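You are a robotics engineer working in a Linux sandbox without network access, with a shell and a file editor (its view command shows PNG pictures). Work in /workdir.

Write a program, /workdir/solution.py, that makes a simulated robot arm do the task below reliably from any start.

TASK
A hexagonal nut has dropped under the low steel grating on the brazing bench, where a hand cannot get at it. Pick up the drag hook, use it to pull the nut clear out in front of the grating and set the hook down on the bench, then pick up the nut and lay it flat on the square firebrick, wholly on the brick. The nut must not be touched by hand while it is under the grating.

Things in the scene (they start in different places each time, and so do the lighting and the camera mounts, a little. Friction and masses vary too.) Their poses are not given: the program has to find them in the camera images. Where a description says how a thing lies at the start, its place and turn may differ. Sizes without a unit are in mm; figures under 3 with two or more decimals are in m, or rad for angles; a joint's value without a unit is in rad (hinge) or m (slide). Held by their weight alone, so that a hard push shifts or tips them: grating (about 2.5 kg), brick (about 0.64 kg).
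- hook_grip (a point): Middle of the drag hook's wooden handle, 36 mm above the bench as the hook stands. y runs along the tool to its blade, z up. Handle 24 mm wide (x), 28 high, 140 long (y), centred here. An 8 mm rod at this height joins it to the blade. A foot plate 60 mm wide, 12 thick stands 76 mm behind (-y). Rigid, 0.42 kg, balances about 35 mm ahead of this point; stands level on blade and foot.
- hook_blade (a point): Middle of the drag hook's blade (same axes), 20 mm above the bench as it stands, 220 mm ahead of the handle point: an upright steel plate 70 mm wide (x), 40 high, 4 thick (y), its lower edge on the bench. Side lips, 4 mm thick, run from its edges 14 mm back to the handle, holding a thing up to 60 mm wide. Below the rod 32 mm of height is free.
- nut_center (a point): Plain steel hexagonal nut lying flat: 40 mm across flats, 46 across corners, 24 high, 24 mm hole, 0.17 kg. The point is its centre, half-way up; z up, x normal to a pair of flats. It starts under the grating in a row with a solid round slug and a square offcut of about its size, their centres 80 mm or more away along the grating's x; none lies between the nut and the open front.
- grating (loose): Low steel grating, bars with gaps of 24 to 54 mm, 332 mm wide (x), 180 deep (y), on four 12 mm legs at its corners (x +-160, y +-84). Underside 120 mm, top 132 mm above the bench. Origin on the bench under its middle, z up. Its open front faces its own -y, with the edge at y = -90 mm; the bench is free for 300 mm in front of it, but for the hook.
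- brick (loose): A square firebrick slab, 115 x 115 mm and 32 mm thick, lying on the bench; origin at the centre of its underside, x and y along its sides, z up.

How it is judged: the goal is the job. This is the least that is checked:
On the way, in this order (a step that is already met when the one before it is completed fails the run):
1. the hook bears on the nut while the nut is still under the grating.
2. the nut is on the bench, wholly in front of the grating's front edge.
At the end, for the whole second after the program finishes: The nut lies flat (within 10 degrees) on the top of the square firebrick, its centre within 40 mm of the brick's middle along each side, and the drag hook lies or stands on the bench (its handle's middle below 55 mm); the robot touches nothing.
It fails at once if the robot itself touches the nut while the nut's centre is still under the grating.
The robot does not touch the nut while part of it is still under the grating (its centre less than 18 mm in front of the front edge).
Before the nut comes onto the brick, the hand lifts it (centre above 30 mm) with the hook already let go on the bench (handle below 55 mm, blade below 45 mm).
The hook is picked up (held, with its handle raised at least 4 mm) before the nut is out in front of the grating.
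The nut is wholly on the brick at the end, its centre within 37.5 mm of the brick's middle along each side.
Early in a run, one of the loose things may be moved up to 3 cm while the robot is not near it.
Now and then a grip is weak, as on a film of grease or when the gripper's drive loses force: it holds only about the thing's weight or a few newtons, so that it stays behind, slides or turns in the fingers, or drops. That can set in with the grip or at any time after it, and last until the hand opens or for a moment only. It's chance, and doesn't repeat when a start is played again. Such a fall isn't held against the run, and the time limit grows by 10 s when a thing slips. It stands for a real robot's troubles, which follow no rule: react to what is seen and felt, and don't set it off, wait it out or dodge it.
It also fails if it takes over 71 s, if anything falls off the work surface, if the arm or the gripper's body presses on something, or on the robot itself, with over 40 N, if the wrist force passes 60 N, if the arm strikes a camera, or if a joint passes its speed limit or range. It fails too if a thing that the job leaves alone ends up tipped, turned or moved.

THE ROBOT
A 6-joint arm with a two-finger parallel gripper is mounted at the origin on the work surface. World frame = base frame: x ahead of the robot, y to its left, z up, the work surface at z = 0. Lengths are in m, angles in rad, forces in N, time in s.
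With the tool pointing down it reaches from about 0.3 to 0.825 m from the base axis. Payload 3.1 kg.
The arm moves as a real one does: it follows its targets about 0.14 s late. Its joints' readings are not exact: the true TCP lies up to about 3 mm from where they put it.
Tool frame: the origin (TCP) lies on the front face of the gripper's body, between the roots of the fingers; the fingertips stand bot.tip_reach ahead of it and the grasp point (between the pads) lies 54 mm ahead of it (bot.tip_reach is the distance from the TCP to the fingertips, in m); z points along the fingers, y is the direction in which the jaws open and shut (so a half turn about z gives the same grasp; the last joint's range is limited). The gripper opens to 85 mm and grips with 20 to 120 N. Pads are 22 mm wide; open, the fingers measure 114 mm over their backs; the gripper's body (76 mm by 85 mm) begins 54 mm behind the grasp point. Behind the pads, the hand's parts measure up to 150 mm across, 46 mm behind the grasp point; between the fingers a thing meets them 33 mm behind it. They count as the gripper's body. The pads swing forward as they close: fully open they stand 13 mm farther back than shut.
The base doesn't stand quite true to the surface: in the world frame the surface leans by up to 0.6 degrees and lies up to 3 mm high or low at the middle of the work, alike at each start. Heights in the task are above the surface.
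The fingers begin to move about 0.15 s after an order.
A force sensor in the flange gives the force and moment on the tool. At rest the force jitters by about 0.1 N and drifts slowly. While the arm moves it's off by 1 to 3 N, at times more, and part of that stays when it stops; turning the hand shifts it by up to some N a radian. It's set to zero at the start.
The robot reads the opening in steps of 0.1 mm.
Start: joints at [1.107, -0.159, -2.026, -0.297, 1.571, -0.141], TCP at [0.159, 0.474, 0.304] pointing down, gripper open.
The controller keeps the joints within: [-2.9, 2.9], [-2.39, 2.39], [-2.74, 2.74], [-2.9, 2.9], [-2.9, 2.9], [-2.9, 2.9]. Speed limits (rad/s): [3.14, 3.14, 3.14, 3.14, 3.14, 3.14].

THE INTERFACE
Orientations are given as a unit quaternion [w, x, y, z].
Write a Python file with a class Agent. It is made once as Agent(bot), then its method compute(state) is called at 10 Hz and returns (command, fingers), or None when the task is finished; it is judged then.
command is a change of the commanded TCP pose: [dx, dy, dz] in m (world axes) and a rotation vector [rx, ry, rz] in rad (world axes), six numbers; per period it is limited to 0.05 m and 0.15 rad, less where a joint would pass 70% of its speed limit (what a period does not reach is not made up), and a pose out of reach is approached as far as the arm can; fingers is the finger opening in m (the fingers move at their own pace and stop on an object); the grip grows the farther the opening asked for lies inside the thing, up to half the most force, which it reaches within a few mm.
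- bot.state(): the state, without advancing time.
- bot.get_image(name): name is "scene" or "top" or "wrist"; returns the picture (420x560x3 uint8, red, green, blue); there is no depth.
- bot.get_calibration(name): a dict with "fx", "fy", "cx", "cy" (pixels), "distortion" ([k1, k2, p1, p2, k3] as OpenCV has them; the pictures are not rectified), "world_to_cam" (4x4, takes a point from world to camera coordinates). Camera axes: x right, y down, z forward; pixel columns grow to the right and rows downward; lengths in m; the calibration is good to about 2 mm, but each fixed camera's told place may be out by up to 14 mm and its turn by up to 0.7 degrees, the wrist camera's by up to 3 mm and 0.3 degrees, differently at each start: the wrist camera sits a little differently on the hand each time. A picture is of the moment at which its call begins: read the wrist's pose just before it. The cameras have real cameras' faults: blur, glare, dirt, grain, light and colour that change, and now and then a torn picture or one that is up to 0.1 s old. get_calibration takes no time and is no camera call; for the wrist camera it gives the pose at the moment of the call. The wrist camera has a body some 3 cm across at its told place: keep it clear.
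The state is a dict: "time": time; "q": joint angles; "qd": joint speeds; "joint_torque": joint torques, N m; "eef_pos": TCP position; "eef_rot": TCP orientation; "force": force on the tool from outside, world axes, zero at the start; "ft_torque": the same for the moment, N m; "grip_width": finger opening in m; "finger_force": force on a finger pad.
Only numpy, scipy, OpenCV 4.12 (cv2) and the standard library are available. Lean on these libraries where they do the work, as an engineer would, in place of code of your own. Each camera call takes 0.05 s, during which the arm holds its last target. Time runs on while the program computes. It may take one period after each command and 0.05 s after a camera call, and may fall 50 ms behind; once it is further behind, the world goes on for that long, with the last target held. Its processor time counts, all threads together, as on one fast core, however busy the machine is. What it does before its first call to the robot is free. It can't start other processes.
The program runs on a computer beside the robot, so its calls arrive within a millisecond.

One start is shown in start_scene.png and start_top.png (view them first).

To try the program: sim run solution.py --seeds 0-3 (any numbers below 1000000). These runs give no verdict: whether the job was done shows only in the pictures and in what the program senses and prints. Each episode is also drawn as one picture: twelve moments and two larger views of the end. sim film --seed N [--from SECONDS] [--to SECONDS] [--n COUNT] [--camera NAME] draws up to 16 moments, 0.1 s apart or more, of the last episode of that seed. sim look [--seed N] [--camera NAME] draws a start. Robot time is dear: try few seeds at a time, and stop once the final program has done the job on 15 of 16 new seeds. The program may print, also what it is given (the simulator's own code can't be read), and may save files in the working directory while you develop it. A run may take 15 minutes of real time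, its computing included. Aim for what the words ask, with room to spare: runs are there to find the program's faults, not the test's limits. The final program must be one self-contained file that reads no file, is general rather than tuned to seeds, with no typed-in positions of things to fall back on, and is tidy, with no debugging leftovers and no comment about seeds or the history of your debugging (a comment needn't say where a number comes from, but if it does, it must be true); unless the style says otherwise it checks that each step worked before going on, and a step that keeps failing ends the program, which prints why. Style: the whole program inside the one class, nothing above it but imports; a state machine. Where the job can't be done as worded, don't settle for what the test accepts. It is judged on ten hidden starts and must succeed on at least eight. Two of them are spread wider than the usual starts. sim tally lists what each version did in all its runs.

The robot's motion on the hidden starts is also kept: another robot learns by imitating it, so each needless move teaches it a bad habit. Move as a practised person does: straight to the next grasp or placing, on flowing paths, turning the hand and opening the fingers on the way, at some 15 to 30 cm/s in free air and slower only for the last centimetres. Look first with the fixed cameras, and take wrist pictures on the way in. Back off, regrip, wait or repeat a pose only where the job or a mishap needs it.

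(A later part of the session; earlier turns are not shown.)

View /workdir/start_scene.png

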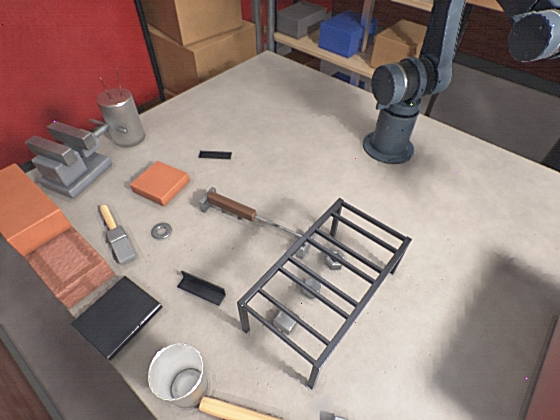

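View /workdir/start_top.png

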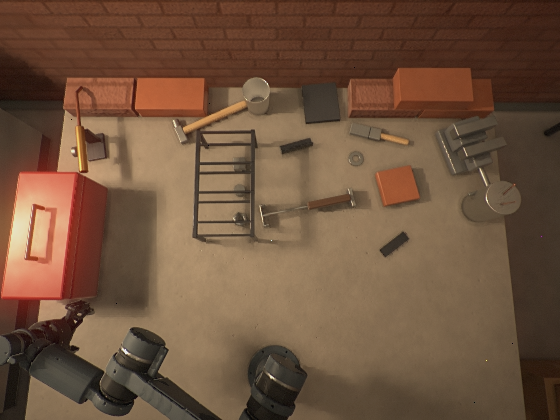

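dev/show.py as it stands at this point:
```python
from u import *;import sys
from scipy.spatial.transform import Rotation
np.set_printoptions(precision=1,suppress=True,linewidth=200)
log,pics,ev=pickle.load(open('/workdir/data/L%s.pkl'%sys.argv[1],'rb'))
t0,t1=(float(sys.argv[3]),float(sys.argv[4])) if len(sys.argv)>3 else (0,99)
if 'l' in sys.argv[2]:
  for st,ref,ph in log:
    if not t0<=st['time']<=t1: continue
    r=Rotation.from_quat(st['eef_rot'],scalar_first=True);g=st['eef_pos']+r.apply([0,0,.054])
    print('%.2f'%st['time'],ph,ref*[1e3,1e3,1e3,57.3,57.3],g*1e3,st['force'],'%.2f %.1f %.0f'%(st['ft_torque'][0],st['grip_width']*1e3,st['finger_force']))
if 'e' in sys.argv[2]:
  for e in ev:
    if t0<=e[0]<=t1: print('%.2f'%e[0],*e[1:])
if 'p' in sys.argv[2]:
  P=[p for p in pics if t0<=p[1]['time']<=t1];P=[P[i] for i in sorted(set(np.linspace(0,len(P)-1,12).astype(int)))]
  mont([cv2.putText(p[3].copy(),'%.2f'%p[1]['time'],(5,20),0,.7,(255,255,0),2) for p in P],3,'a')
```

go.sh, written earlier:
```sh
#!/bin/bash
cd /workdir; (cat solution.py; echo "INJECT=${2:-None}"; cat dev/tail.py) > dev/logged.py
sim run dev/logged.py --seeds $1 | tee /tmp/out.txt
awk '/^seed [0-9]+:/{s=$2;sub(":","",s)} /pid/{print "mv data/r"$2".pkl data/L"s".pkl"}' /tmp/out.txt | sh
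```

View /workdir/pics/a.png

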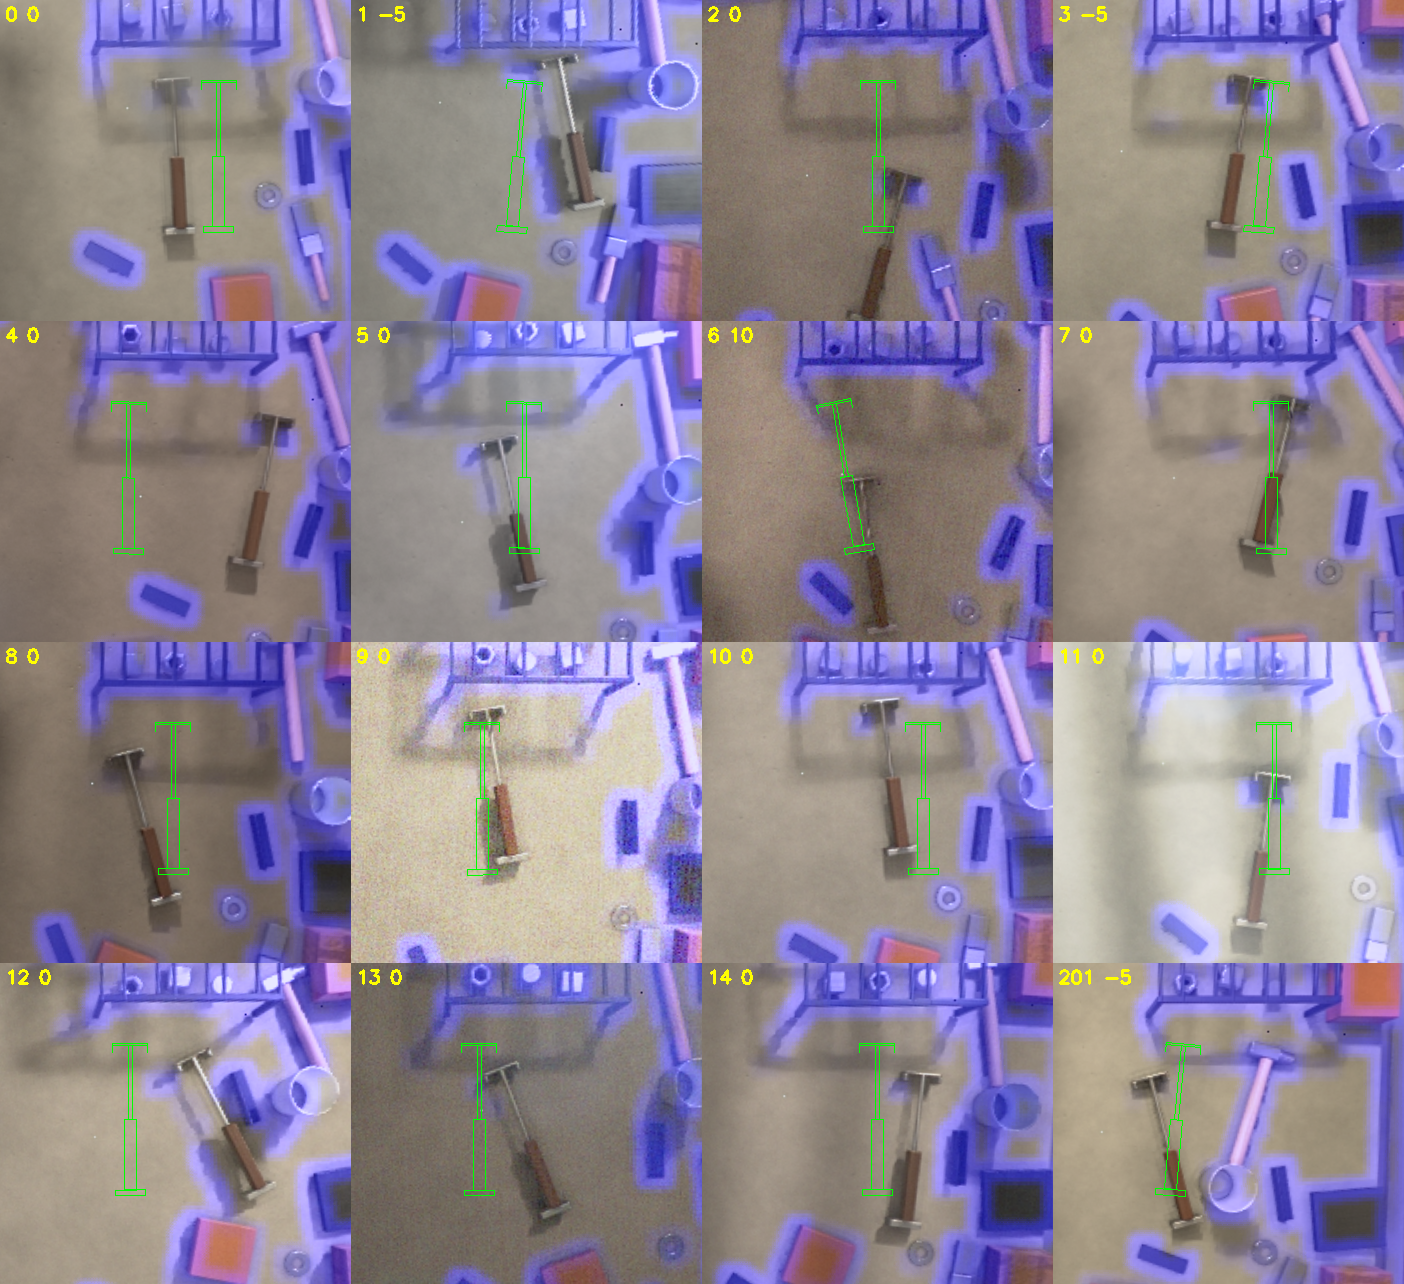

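```bash
cd /workdir && awk 'length>115{print FILENAME": "FNR": "length}' solution.py; grep -niE 'seed|debug|todo|open\(|pickle' solution.py; python3 - <<'E'
import re
s=open('/workdir/solution.py').read()
for n in set(re.findall(r'\b[A-Z][A-Z_]{2,}\b',s))|set(re.findall(r'def (_\w+)',s)):
    if not n.startswith('_on_') and len(re.findall(r'\b'+n+r'\b',s))<2 and 'cv2.'+n not in s: print('once:',n)
E
sim run solution.py --seeds 201; sim tally | tail -3
```

```text
once: TCP
once: __init__
seed 201: ran (18.62 s, 0.42 s of it while the program computed)
  peaks (forces smoothed over 0.04 s; joint_speed as a share of its limit): {'wrist_N': 18.15, 'joint_speed': 0.38}
  printed:
    Done at 17.3 s: the nut lies flat, 4 mm from the brick's middle.
seed 201 drawn, picture: /workdir/pics/film_63_201.png
1 run
version 18, solution.py: 8 runs, on seeds 200-207; peak wrist force 7 N, highest fall 2 mm, largest shift of a thing to be left alone 6 mm
version 19, dev/logged.py: 1 runs, on seeds 201; peak wrist force 6 N, highest fall 1 mm, largest shift of a thing to be left alone 0 mm
version 20, solution.py as it stands: 1 runs, on seeds 201; peak wrist force 18 N, highest fall 1 mm, largest shift of a thing to be left alone 0 mm
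```

```bash
cd /workdir && dev/go.sh 201 | tail -12; python3 dev/show.py 201 l | head -200
```

View /workdir/pics/film_63_201.png

```text
seed 201: ran (18.44 s, 0.24 s of it while the program computed)
  peaks (forces smoothed over 0.04 s; joint_speed as a share of its limit): {'wrist_N': 5.77, 'joint_speed': 0.37}
  printed:
    survey@0.0 reach_hook@2.9 grip_hook@4.3 insert@4.7 pull@7.0 park@8.8 release_hook@10.4 reach_nut@10.7 grip_nut@12.7 carry@13.1 release_nut@16.1 inspect@16.4 Done at 17.1 s: the nut lies flat, 5 mm from the brick's middle.
    done@17.1 
    pid 4735 G [635. 340.   1.] nut on brick [5. 2.]
seed 201 drawn, picture: /workdir/pics/film_64_201.png
1 run
0.00 survey [161.9 472.6 249.8 -18.3   0.1] [155.9 471.3 244.7] [0. 0. 0.] 0.00 85.4 0
0.44 survey [170.4 468.5 249.  -17.7   0.5] [155.9 471.2 244.8] [-0.1 -0.  -0.3] 0.00 85.4 0
0.54 survey [184.5 461.6 247.8 -16.8   1. ] [157.  471.7 246.4] [ 0.2  0.  -0.8] -0.01 85.1 0
0.64 survey [204.3 451.9 246.1 -15.5   1.8] [165.7 469.8 248.8] [-0.8  0.8  0.8] 0.02 84.9 0
0.74 survey [229.  439.9 244.  -13.9   2.8] [179.2 463.3 247.5] [-1.3  2.   0.1] -0.01 84.9 0
0.84 survey [254.3 427.6 241.9 -12.3   3.8] [197.7 454.6 246.1] [-0.5  0.5 -0. ] -0.01 84.9 0
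0.94 survey [279.6 415.2 239.7 -10.6   4.8] [220.6 443.7 244.1] [-0.5  1.  -0.9] -0.03 84.9 0
1.04 survey [304.9 402.9 237.6  -9.    5.8] [245.4 431.8 242.1] [-0.5  0.9 -0. ] -0.05 84.9 0
1.14 survey [330.2 390.6 235.4  -7.4   6.8] [270.6 419.7 242.2] [-0.2  0.6 -0.1] -0.07 84.9 0
1.24 survey [355.5 378.3 233.3  -5.7   7.8] [295.9 407.5 240.9] [-0.3  0.2 -0.3] -0.08 84.9 0
1.34 survey [380.7 365.9 231.1  -4.1   8.8] [321.  394.8 238.2] [-0.7  1.5  0.7] -0.09 84.9 0
1.44 survey [405.4 352.5 228.7  -2.4   9.8] [345.1 380.  231.9] [-0.   0.3 -0.3] -0.16 84.9 0
1.54 survey [428.6 336.7 225.8  -0.8  10.8] [369.9 367.6 229.2] [-0.3  0.6  0.8] -0.11 84.9 0
1.64 survey [449.8 318.4 222.2   0.8  11.8] [394.4 354.5 226.9] [-0.1  1.9  0.7] -0.13 84.9 0
1.74 survey [468.5 297.6 218.2   2.4  12.7] [417.8 339.3 224.1] [-0.2  0.3  1. ] -0.13 84.9 0
1.84 survey [484.4 274.6 213.5   3.9  13.6] [439.4 321.9 220.7] [-0.5  1.1  0.4] -0.14 84.9 0
1.99 survey [497.1 249.7 208.4   5.3  14.4] [466.4 292.3 216.2] [ 1.8 -1.7  1. ] -0.35 84.9 0
2.14 survey [506.5 223.3 203.    6.6  15.1] [481.3 273.  212.9] [-0.3  2.1  0.9] -0.18 84.9 0
2.29 survey [512.7 196.  197.3   7.7  15.8] [494.1 248.1 207.6] [-0.1  1.6  1.3] -0.22 84.9 0
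2.44 survey [516.1 168.1 191.4   8.8  16.3] [504.4 221.7 203.2] [-0.2  1.6  1.4] -0.20 84.9 0
2.59 survey [517.4 140.  185.4   9.7  16.8] [512.5 196.  200.6] [-0.3  1.6  1.7] -0.20 84.9 0
2.74 survey [518.5 111.9 179.4  10.6  17.3] [516.9 166.8 193.8] [-0.8  1.1  0.6] -0.23 84.9 0
2.89 reach_hook [519.6  84.8 169.9  11.5  17.8] [518.3 137.9 185.8] [-0.1  1.2  1.3] -0.22 84.9 0
3.04 reach_hook [520.5  60.  155.2  12.3  18.2] [519.1 111.  179.7] [-1.4  1.2  0.6] -0.22 84.9 0
3.14 reach_hook [521.5  36.  139.3  13.1  18.6] [520.4  92.2 175.1] [-1.   3.2  2.3] -0.09 79.4 0
3.24 reach_hook [522.4  11.9 123.4  13.9  19. ] [520.2  66.5 161.4] [-0.4  0.   1. ] -0.28 65.9 0
3.34 reach_hook [523.3 -10.  108.9  14.6  19.4] [520.9  42.6 146.1] [-0.2  2.   1.9] -0.26 64.0 0
3.49 reach_hook [520.2 -27.7  98.1  15.4  19.7] [521.9   8.7 127. ] [-1.4 -1.   2.5] -0.42 64.0 0
3.64 reach_hook [512.1 -38.2  91.6  16.4  19.9] [520.5 -10.5 110.8] [-1.5  2.2  1.9] -0.26 64.0 0
3.74 reach_hook [508.1 -42.6  76.3  16.8  20. ] [518.5 -23.1 102.4] [-0.5  1.1  0.4] -0.30 58.1 0
3.84 reach_hook [507.9 -42.9  60.7  16.8  20. ] [514.5 -35.7  95.8] [-1.   1.4  1.6] -0.27 50.1 0
3.94 reach_hook [507.9 -42.9  48.2  16.8  20. ] [509.9 -44.7  82.4] [ 0.1 -1.6  1. ] -0.43 50.0 0
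4.04 reach_hook [507.9 -42.9  41.4  16.8  20. ] [508.  -45.2  67.3] [-1.2  0.8  0.9] -0.27 50.0 0
4.14 reach_hook [507.9 -42.9  36.9  16.8  20. ] [507.3 -45.4  54.2] [-1.9  1.4  0.7] -0.29 50.0 0
4.24 reach_hook [507.9 -42.9  36.   16.8  20. ] [507.3 -45.5  45.7] [-1.2  1.6  1. ] -0.29 50.0 0
4.34 grip_hook [507.9 -42.9  36.   16.8  20. ] [507.2 -45.4  39.8] [-1.5  1.2  0.9] -0.28 50.0 0
4.44 grip_hook [507.9 -42.9  36.   16.8  20. ] [507.2 -45.4  37.3] [-1.4  1.   1.4] -0.27 50.0 0
4.64 grip_hook [507.9 -42.9  36.   16.8  20. ] [507.4 -44.6  36.2] [-1.5  1.3  1.5] -0.27 29.2 0
4.74 insert [507.9 -42.9  39.3  16.8  20. ] [507.7 -44.3  36.5] [-0.3  2.7  0. ] -0.13 23.3 60
4.89 insert [507.9 -42.9  49.   16.8  20. ] [507.7 -44.1  36.4] [-1.3  0.1  2.2] -0.37 23.3 60
5.04 insert [508.2 -42.   64.4  16.6  20. ] [506.1 -42.8  36.7] [-0.4  0.5 -2. ] -0.70 23.3 60
5.14 insert [510.3 -35.9  78.3  15.1  20. ] [503.1 -41.3  41.8] [-1.1  0.9 -4.2] -0.48 23.3 59
5.24 insert [514.4 -23.6  83.9  12.   20. ] [503.  -39.9  54.2] [-1.5  1.1 -3.9] -0.57 23.3 60
5.34 insert [520.4  -5.9  84.    7.6  20. ] [506.  -35.2  68.3] [-1.6  0.2 -2. ] -0.56 23.3 60
5.49 insert [527.6  15.3  84.    2.4  20. ] [511.2 -20.7  78.3] [-2.6  1.5 -4. ] -0.48 23.3 60
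5.59 insert [535.1  39.3  84.   -1.4  20. ] [518.   -9.5  82.5] [-2.  -1.3 -3.3] -0.60 23.3 60
5.69 insert [541.9  64.9  84.   -2.   20. ] [525.4  10.1  84.5] [-0.   1.3 -2.6] -0.50 23.3 60
5.79 insert [548.1  91.9  84.   -0.1  20. ] [532.2  32.9  84.4] [-1.5  1.1 -3.2] -0.50 23.3 60
5.94 insert [551.  117.   84.    0.9  20. ] [535.8  69.7  81. ] [-1.3  3.6 -3.5] -0.29 23.3 60
6.04 insert [550.7 138.8  84.    0.9  20. ] [540.7  88.5  80.5] [-0.5  0.8 -2.8] -0.54 23.3 60
6.14 insert [550.4 160.3  84.    0.9  20. ] [545.1 109.1  80.9] [ 0.1  0.  -2.1] -0.64 23.3 60
6.24 insert [550.1 176.6  83.1   0.9  19.5] [545.4 133.8  80.8] [-0.6  0.9 -3.5] -0.46 23.3 60
6.39 insert [550.  183.9  79.4   0.9  17.1] [544.2 164.2  81.1] [-0.7  3.  -2.6] -0.03 23.3 60
6.49 insert [550.  185.8  76.2   0.9  15. ] [547.6 171.4  81.6] [-0.2  1.2 -2.7] -0.50 23.3 60
6.59 insert [549.9 187.3  73.3   0.9  13.2] [548.5 178.9  79. ] [-0.4  1.5 -3. ] -0.37 23.3 60
6.69 insert [549.9 187.4  68.    0.9  13. ] [547.  186.8  75.7] [-0.1  1.2 -3.2] -0.39 23.3 60
6.84 insert [549.9 187.4  63.8   0.9  13. ] [547.3 189.9  72.3] [-0.3  0.6 -3.3] -0.34 23.3 60
6.94 insert [549.9 187.4  63.    0.9  13. ] [548.3 189.2  68.9] [-0.2  0.4 -3.5] -0.34 23.3 60
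7.04 pull [550.  184.2  63.    0.9  13. ] [548.7 188.9  64.9] [-0.3  0.6 -3.6] -0.32 23.3 60
7.14 pull [550.1 176.4  63.    0.9  13. ] [549.  188.8  63.5] [-0.2  1.1 -3.4] -0.31 23.3 60
7.29 pull [550.2 168.4  63.    0.9  13. ] [550.2 186.2  63.7] [-0.9  2.  -3.6] -0.22 23.3 60
7.39 pull [550.4 160.2  63.    0.9  13. ] [551.8 179.7  63.4] [ 0.6  1.4 -2.6] -0.27 23.3 60
7.49 pull [550.6 147.5  63.    0.9  13. ] [551.3 171.3  62. ] [-0.7  1.4 -3.2] -0.31 23.3 60
7.59 pull [550.8 132.5  63.    0.9  13. ] [551.  162.3  62.3] [-0.6  1.7 -3.4] -0.26 23.3 60
7.74 pull [551.1 117.5  63.    0.9  13. ] [551.1 146.9  62.8] [-0.3  1.7 -3.5] -0.26 23.3 60
7.84 pull [551.2 102.5  63.    0.9  13. ] [550.7 136.4  62.9] [-1.5  2.5 -3.4] -0.05 23.3 60
7.94 pull [549.   87.9  63.    0.1  13. ] [551.  121.4  63. ] [-0.5  1.9 -3.7] -0.23 23.3 60
8.04 pull [546.5  73.5  63.   -0.8  13. ] [550.8 106.3  63.1] [-0.6  1.5 -3.8] -0.25 23.3 60
8.19 pull [544.   59.   63.   -1.7  13. ] [549.2  86.3  63.1] [ 0.2  0.9 -2.9] -0.30 23.3 60
8.29 pull [541.5  44.5  63.   -2.5  13. ] [546.9  76.1  63.1] [ 0.   1.4 -3.8] -0.25 23.3 60
8.39 pull [539.1  30.7  63.   -3.4  13. ] [544.2  63.9  63. ] [ 0.5  0.5 -3. ] -0.25 23.3 60
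8.49 pull [537.7  22.2  63.   -3.9  13. ] [541.9  49.2  63.1] [-0.3  1.5 -3.4] -0.23 23.3 60
8.64 pull [537.3  19.8  63.   -4.1  13. ] [539.2  29.7  63.1] [-0.1  1.4 -2.9] -0.29 23.3 60
8.74 pull [537.3  19.8  63.   -4.1  13. ] [538.   20.8  63. ] [-0.9  0.1 -3.7] -0.40 23.3 60
8.84 park [537.3  20.8  65.1  -4.1  13.7] [537.3  18.9  63.1] [-0.1  1.4 -3.4] -0.24 23.3 60
8.94 park [537.5  23.7  71.1  -4.1  15.7] [536.8  18.9  63.1] [-0.   1.2 -3.8] -0.31 23.3 60
9.09 park [535.2  27.7  79.7  -3.9  18.6] [536.3  20.8  64.8] [-0.1  0.7 -4.2] -0.37 23.3 60
9.19 park [524.4  29.5  83.8  -3.5  19.9] [535.5  24.7  68.9] [-0.9  0.9 -4. ] -0.39 23.3 60
9.29 park [505.9  29.4  84.   -2.8  20. ] [534.2  29.4  77.2] [ 1.2  1.7 -3.4] -0.37 23.3 60
9.39 park [480.9  29.1  84.   -1.8  20. ] [525.7  31.7  82.7] [ 1.4  1.6 -2.4] -0.43 23.3 60
9.54 park [453.2  28.8  84.   -0.7  20. ] [505.8  32.5  84.6] [ 1.2  1.2 -2.5] -0.47 23.3 60
9.64 park [431.3  28.5  83.6   0.2  20. ] [485.9  32.1  85.1] [-0.3  1.7 -3.4] -0.48 23.3 60
9.74 park [417.   28.4  77.4   0.8  20. ] [461.   32.1  85.5] [-1.2  1.5 -2.9] -0.48 23.3 60
9.84 park [412.5  28.3  63.6   0.9  20. ] [439.2  32.2  85.2] [-0.7  1.2 -1.6] -0.48 23.3 60
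10.04 park [412.5  28.3  49.6   0.9  20. ] [417.7  31.9  77.4] [ 0.6  1.5 -2.8] -0.46 23.3 60
10.14 park [412.5  28.3  41.4   0.9  20. ] [415.1  30.9  69.1] [ 0.7  1.3 -2.3] -0.50 23.3 60
10.24 park [412.5  28.3  36.8   0.9  20. ] [413.2  30.7  56.2] [-0.9  1.3 -3.3] -0.54 23.3 60
10.34 park [412.5  28.3  36.    0.9  20. ] [412.7  30.7  46.7] [-0.8  0.6 -3.5] -0.52 23.3 60
10.44 release_hook [412.5  28.3  36.    0.9  20. ] [412.6  30.3  41. ] [-0.7  0.9 -3.3] -0.53 23.3 60
10.54 release_hook [412.5  28.3  36.    0.9  20. ] [412.7  29.8  38.3] [-0.3  1.4 -2.9] -0.53 23.3 60
10.64 release_hook [412.5  28.3  36.    0.9  20. ] [413.2  29.2  37.8] [0.3 1.2 1.8] -0.27 29.2 0
10.74 reach_nut [412.5  28.3  39.3   0.9  20. ] [413.1  28.9  37.3] [-0.2  1.7  1.3] -0.28 44.0 0
10.84 reach_nut [412.5  28.3  49.    0.9  20. ] [413.   28.7  37.1] [-0.   1.1  1.4] -0.27 58.9 0
10.94 reach_nut [413.1  28.9  65.2   1.   20. ] [411.8  28.6  38.1] [-0.5  1.2  0.3] -0.31 64.0 0
11.04 reach_nut [417.9  34.   82.9   1.6  20. ] [409.5  29.2  44.5] [-0.5  0.5  0.7] -0.28 64.0 0
11.14 reach_nut [428.2  44.9  92.7   2.8  20. ] [409.4  29.5  57. ] [-0.6  1.1  0.1] -0.31 64.0 0
11.24 reach_nut [443.9  61.4  94.8   4.6  20. ] [414.7  31.7  73.3] [-0.9  0.8  1.3] -0.30 64.0 0
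11.39 reach_nut [462.9  81.5  94.6   6.8  20. ] [425.7  42.8  87.8] [-2.6  1.   0.7] -0.31 64.0 0
11.54 reach_nut [481.6 101.4  93.7   9.5  20. ] [441.6  59.   93.1] [-2.1  0.1  1.9] -0.30 64.0 0
11.69 reach_nut [499.4 120.5  91.7  13.1  20. ] [458.7  78.4  92.2] [-1.6  0.4  0.7] -0.30 64.0 0
11.79 reach_nut [516.9 139.5  89.4  16.8  20. ] [474.9  92.8  92. ] [-1.7  0.3  1.6] -0.28 64.0 0
11.89 reach_nut [533.6 157.6  85.9  20.4  20. ] [493.4 110.4  91.3] [-0.5  0.8  1.7] -0.27 64.0 0
11.99 reach_nut [546.3 171.3  77.6  23.2  20. ] [510.9 129.5  89. ] [-0.4  0.4  1.1] -0.26 64.0 0
12.09 reach_nut [552.  177.5  63.6  24.4  20. ] [527.7 147.8  85.8] [-0.4  1.6  1.7] -0.25 64.0 0
12.19 reach_nut [552.2 177.7  48.4  24.4  20. ] [540.5 164.3  78.6] [0.2 0.8 1.8] -0.19 64.0 0
12.29 reach_nut [552.2 177.7  36.1  24.4  20. ] [546.3 172.4  64.9] [-0.8  0.9  1.5] -0.25 64.0 0
12.39 reach_nut [552.2 177.7  29.3  24.4  20. ] [548.3 175.2  50.5] [-0.4  1.   1.5] -0.26 64.0 0
12.49 reach_nut [552.2 177.7  24.8  24.4  20. ] [549.3 175.7  38.3] [-1.9  0.9  0.6] -0.27 64.0 0
12.59 reach_nut [552.2 177.7  24.   24.4  20. ] [550.5 176.3  30.9] [-2.   0.1  1.3] -0.26 64.0 0
12.69 grip_nut [552.2 177.7  24.   24.4  20. ] [551.  176.8  26. ] [-1.3  0.5  0.9] -0.26 64.0 0
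12.79 grip_nut [552.2 177.7  24.   24.4  20. ] [551.2 177.2  24.2] [-1.4  0.9  1.2] -0.25 64.0 0
12.99 grip_nut [552.2 177.7  24.   24.4  20. ] [551.3 177.8  23.6] [-1.1  0.5  1.3] -0.24 43.4 0
13.09 carry [552.2 177.7  27.3  24.4  20. ] [551.7 177.7  24. ] [-1.9  1.5  1.7] -0.02 38.7 64
13.19 carry [552.2 177.7  37.   24.4  20. ] [551.7 177.7  24. ] [-1.1  0.9  0.7] -0.20 38.7 64
13.29 carry [552.2 177.6  53.3  24.4  20. ] [551.  177.6  24.2] [-1.2  0.6 -0.8] -0.37 38.7 64
13.39 carry [551.1 173.2  73.   24.1  20. ] [549.7 177.5  30.8] [-1.3  1.4 -2.1] -0.39 38.7 64
13.49 carry [548.  161.1  85.5  23.2  20. ] [550.6 177.6  46.4] [-0.4  0.8 -1. ] -0.34 38.7 64
13.59 carry [543.  141.2  90.   21.7  20. ] [549.7 176.1  64.7] [-2.   2.  -0.5] -0.22 38.7 64
13.69 carry [536.4 115.2  90.   19.7  20. ] [551.  166.6  82.4] [-0.9  1.9 -0.3] -0.19 38.7 64
13.79 carry [529.4  88.   90.   17.6  20. ] [547.3 149.   90.2] [-0.5  2.9 -0.5] -0.24 38.7 64
13.89 carry [522.5  60.8  90.   15.5  20. ] [541.3 124.8  91.8] [-1.3  1.7 -0.8] -0.31 38.7 64
13.99 carry [515.6  33.6  90.   13.4  20. ] [534.7  98.1  92.1] [-1.2  2.1  0.1] -0.35 38.7 64
14.09 carry [508.7   6.3  90.   11.3  20. ] [528.   70.7  92.2] [-1.4  1.9 -0.6] -0.35 38.7 64
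14.19 carry [501.8 -20.9  90.    9.2  20. ] [521.3  43.3  92.3] [-1.1  1.7 -1.3] -0.35 38.7 64
14.29 carry [494.9 -48.1  90.    7.1  20. ] [514.6  15.8  92.4] [-1.2  1.4 -0. ] -0.37 38.7 64
14.39 carry [488.  -75.3  90.    5.1  20. ] [507.8 -11.6  92.5] [-0.3  1.4 -0.3] -0.37 38.7 64
14.49 carry [ 481.1 -102.5   90.     3.    20. ] [501.  -39.1  92.5] [-0.2  1.4 -0.3] -0.37 38.7 64
14.59 carry [ 474.2 -129.7   90.     0.9   20. ] [494.2 -66.5  92.5] [-0.4  1.3 -0.5] -0.37 38.7 64
14.69 carry [ 467.3 -156.9   90.    -1.2   20. ] [487.3 -93.9  92.5] [-0.2  1.8 -1. ] -0.37 38.7 64
14.79 carry [ 460.4 -184.1   90.    -3.3   20. ] [ 478.9 -120.4   91. ] [-0.2  2.1 -1.3] -0.41 38.7 64
14.89 carry [ 453.4 -211.3   90.    -5.4   20. ] [ 470.3 -146.6   90.4] [-1.8  3.2 -0.8] -0.38 38.7 64
14.99 carry [ 446.5 -238.5   90.    -7.5   20. ] [ 464.3 -174.3   92.2] [-0.6  1.2  0.1] -0.37 38.7 64
15.09 carry [ 439.6 -265.7   90.    -9.5   20. ] [ 457.4 -201.5   92.3] [ 0.1  1.2 -0.7] -0.37 38.7 64
15.19 carry [ 432.7 -292.9   90.   -11.6   20. ] [ 450.7 -228.8   92.4] [-0.1  1.8 -0.4] -0.38 38.7 64
15.29 carry [ 426.3 -318.2   89.9  -13.6   20. ] [ 443.9 -256.    92.4] [ 0.9  0.8 -1. ] -0.37 38.7 64
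15.39 carry [ 421.4 -337.3   87.4  -15.    20. ] [ 437.1 -283.1   92.4] [0.9 1.4 0.2] -0.39 38.7 64
15.49 carry [ 418.8 -347.8   79.7  -15.8   20. ] [ 430.6 -308.7   92.2] [ 0.5  1.  -0.3] -0.38 38.7 64
15.59 carry [ 418.7 -348.    68.1  -15.9   20. ] [ 423.8 -331.2   90.1] [1.5 0.5 1.1] -0.38 38.7 64
15.69 carry [ 418.7 -348.    61.3  -15.9   20. ] [ 418.  -344.3   82. ] [0.4 0.8 0.2] -0.43 38.7 64
15.79 carry [ 418.7 -348.    56.8  -15.9   20. ] [ 417.7 -347.8   72. ] [-0.7  1.1 -1.1] -0.40 38.7 64
15.89 carry [ 418.7 -348.    56.   -15.9   20. ] [ 419.4 -349.8   65.9] [ 0.9  1.9 -0.5] -0.36 38.7 64
15.99 carry [ 418.7 -348.    56.   -15.9   20. ] [ 419.4 -349.8   60.6] [-0.1  2.2 -0.5] -0.37 38.7 64
16.09 release_nut [ 418.7 -348.    56.   -15.9   20. ] [ 418.9 -349.1   57.7] [ 0.2  1.4 -0.4] -0.36 38.7 64
16.19 release_nut [ 418.7 -348.    56.   -15.9   20. ] [ 418.7 -348.8   56.9] [ 0.4  1.6 -0.4] -0.37 38.7 64
16.29 release_nut [ 418.7 -348.    56.   -15.9   20. ] [ 418.6 -348.7   56.7] [0.6 1.3 1.2] -0.25 44.7 0
16.39 inspect [ 418.7 -348.    59.3  -15.9   20. ] [ 418.5 -348.6   56.6] [0.5 1.5 1.4] -0.27 59.3 0
16.49 inspect [ 418.7 -348.    69.   -15.9   20. ] [ 418.5 -348.5   56.5] [0.8 1.5 1.3] -0.28 64.0 0
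16.59 inspect [ 418.7 -348.    85.3  -15.9   20. ] [ 417.7 -347.6   56.5] [0.4 1.4 0.5] -0.29 64.0 0
16.69 inspect [ 418.7 -348.   102.   -15.9   20. ] [ 415.9 -345.1   61.9] [ 0.   2.1 -0.1] -0.27 64.0 0
16.79 inspect [ 418.7 -348.   112.2  -15.9   20. ] [ 416.  -345.3   75.9] [0.5 1.1 0.4] -0.29 64.0 0
16.89 inspect [ 418.7 -348.   115.8  -15.9   20. ] [ 416.6 -346.    92. ] [-0.2  1.1  1.3] -0.27 64.0 0
16.99 inspect [ 418.7 -348.   116.   -15.9   20. ] [ 416.8 -346.3  103.9] [0.8 1.2 1.1] -0.26 64.0 0
17.09 done [ 418.7 -348.   116.   -15.9   20. ] [ 417.1 -346.7  110.6] [0.5 1.3 0.7] -0.26 64.0 0
```

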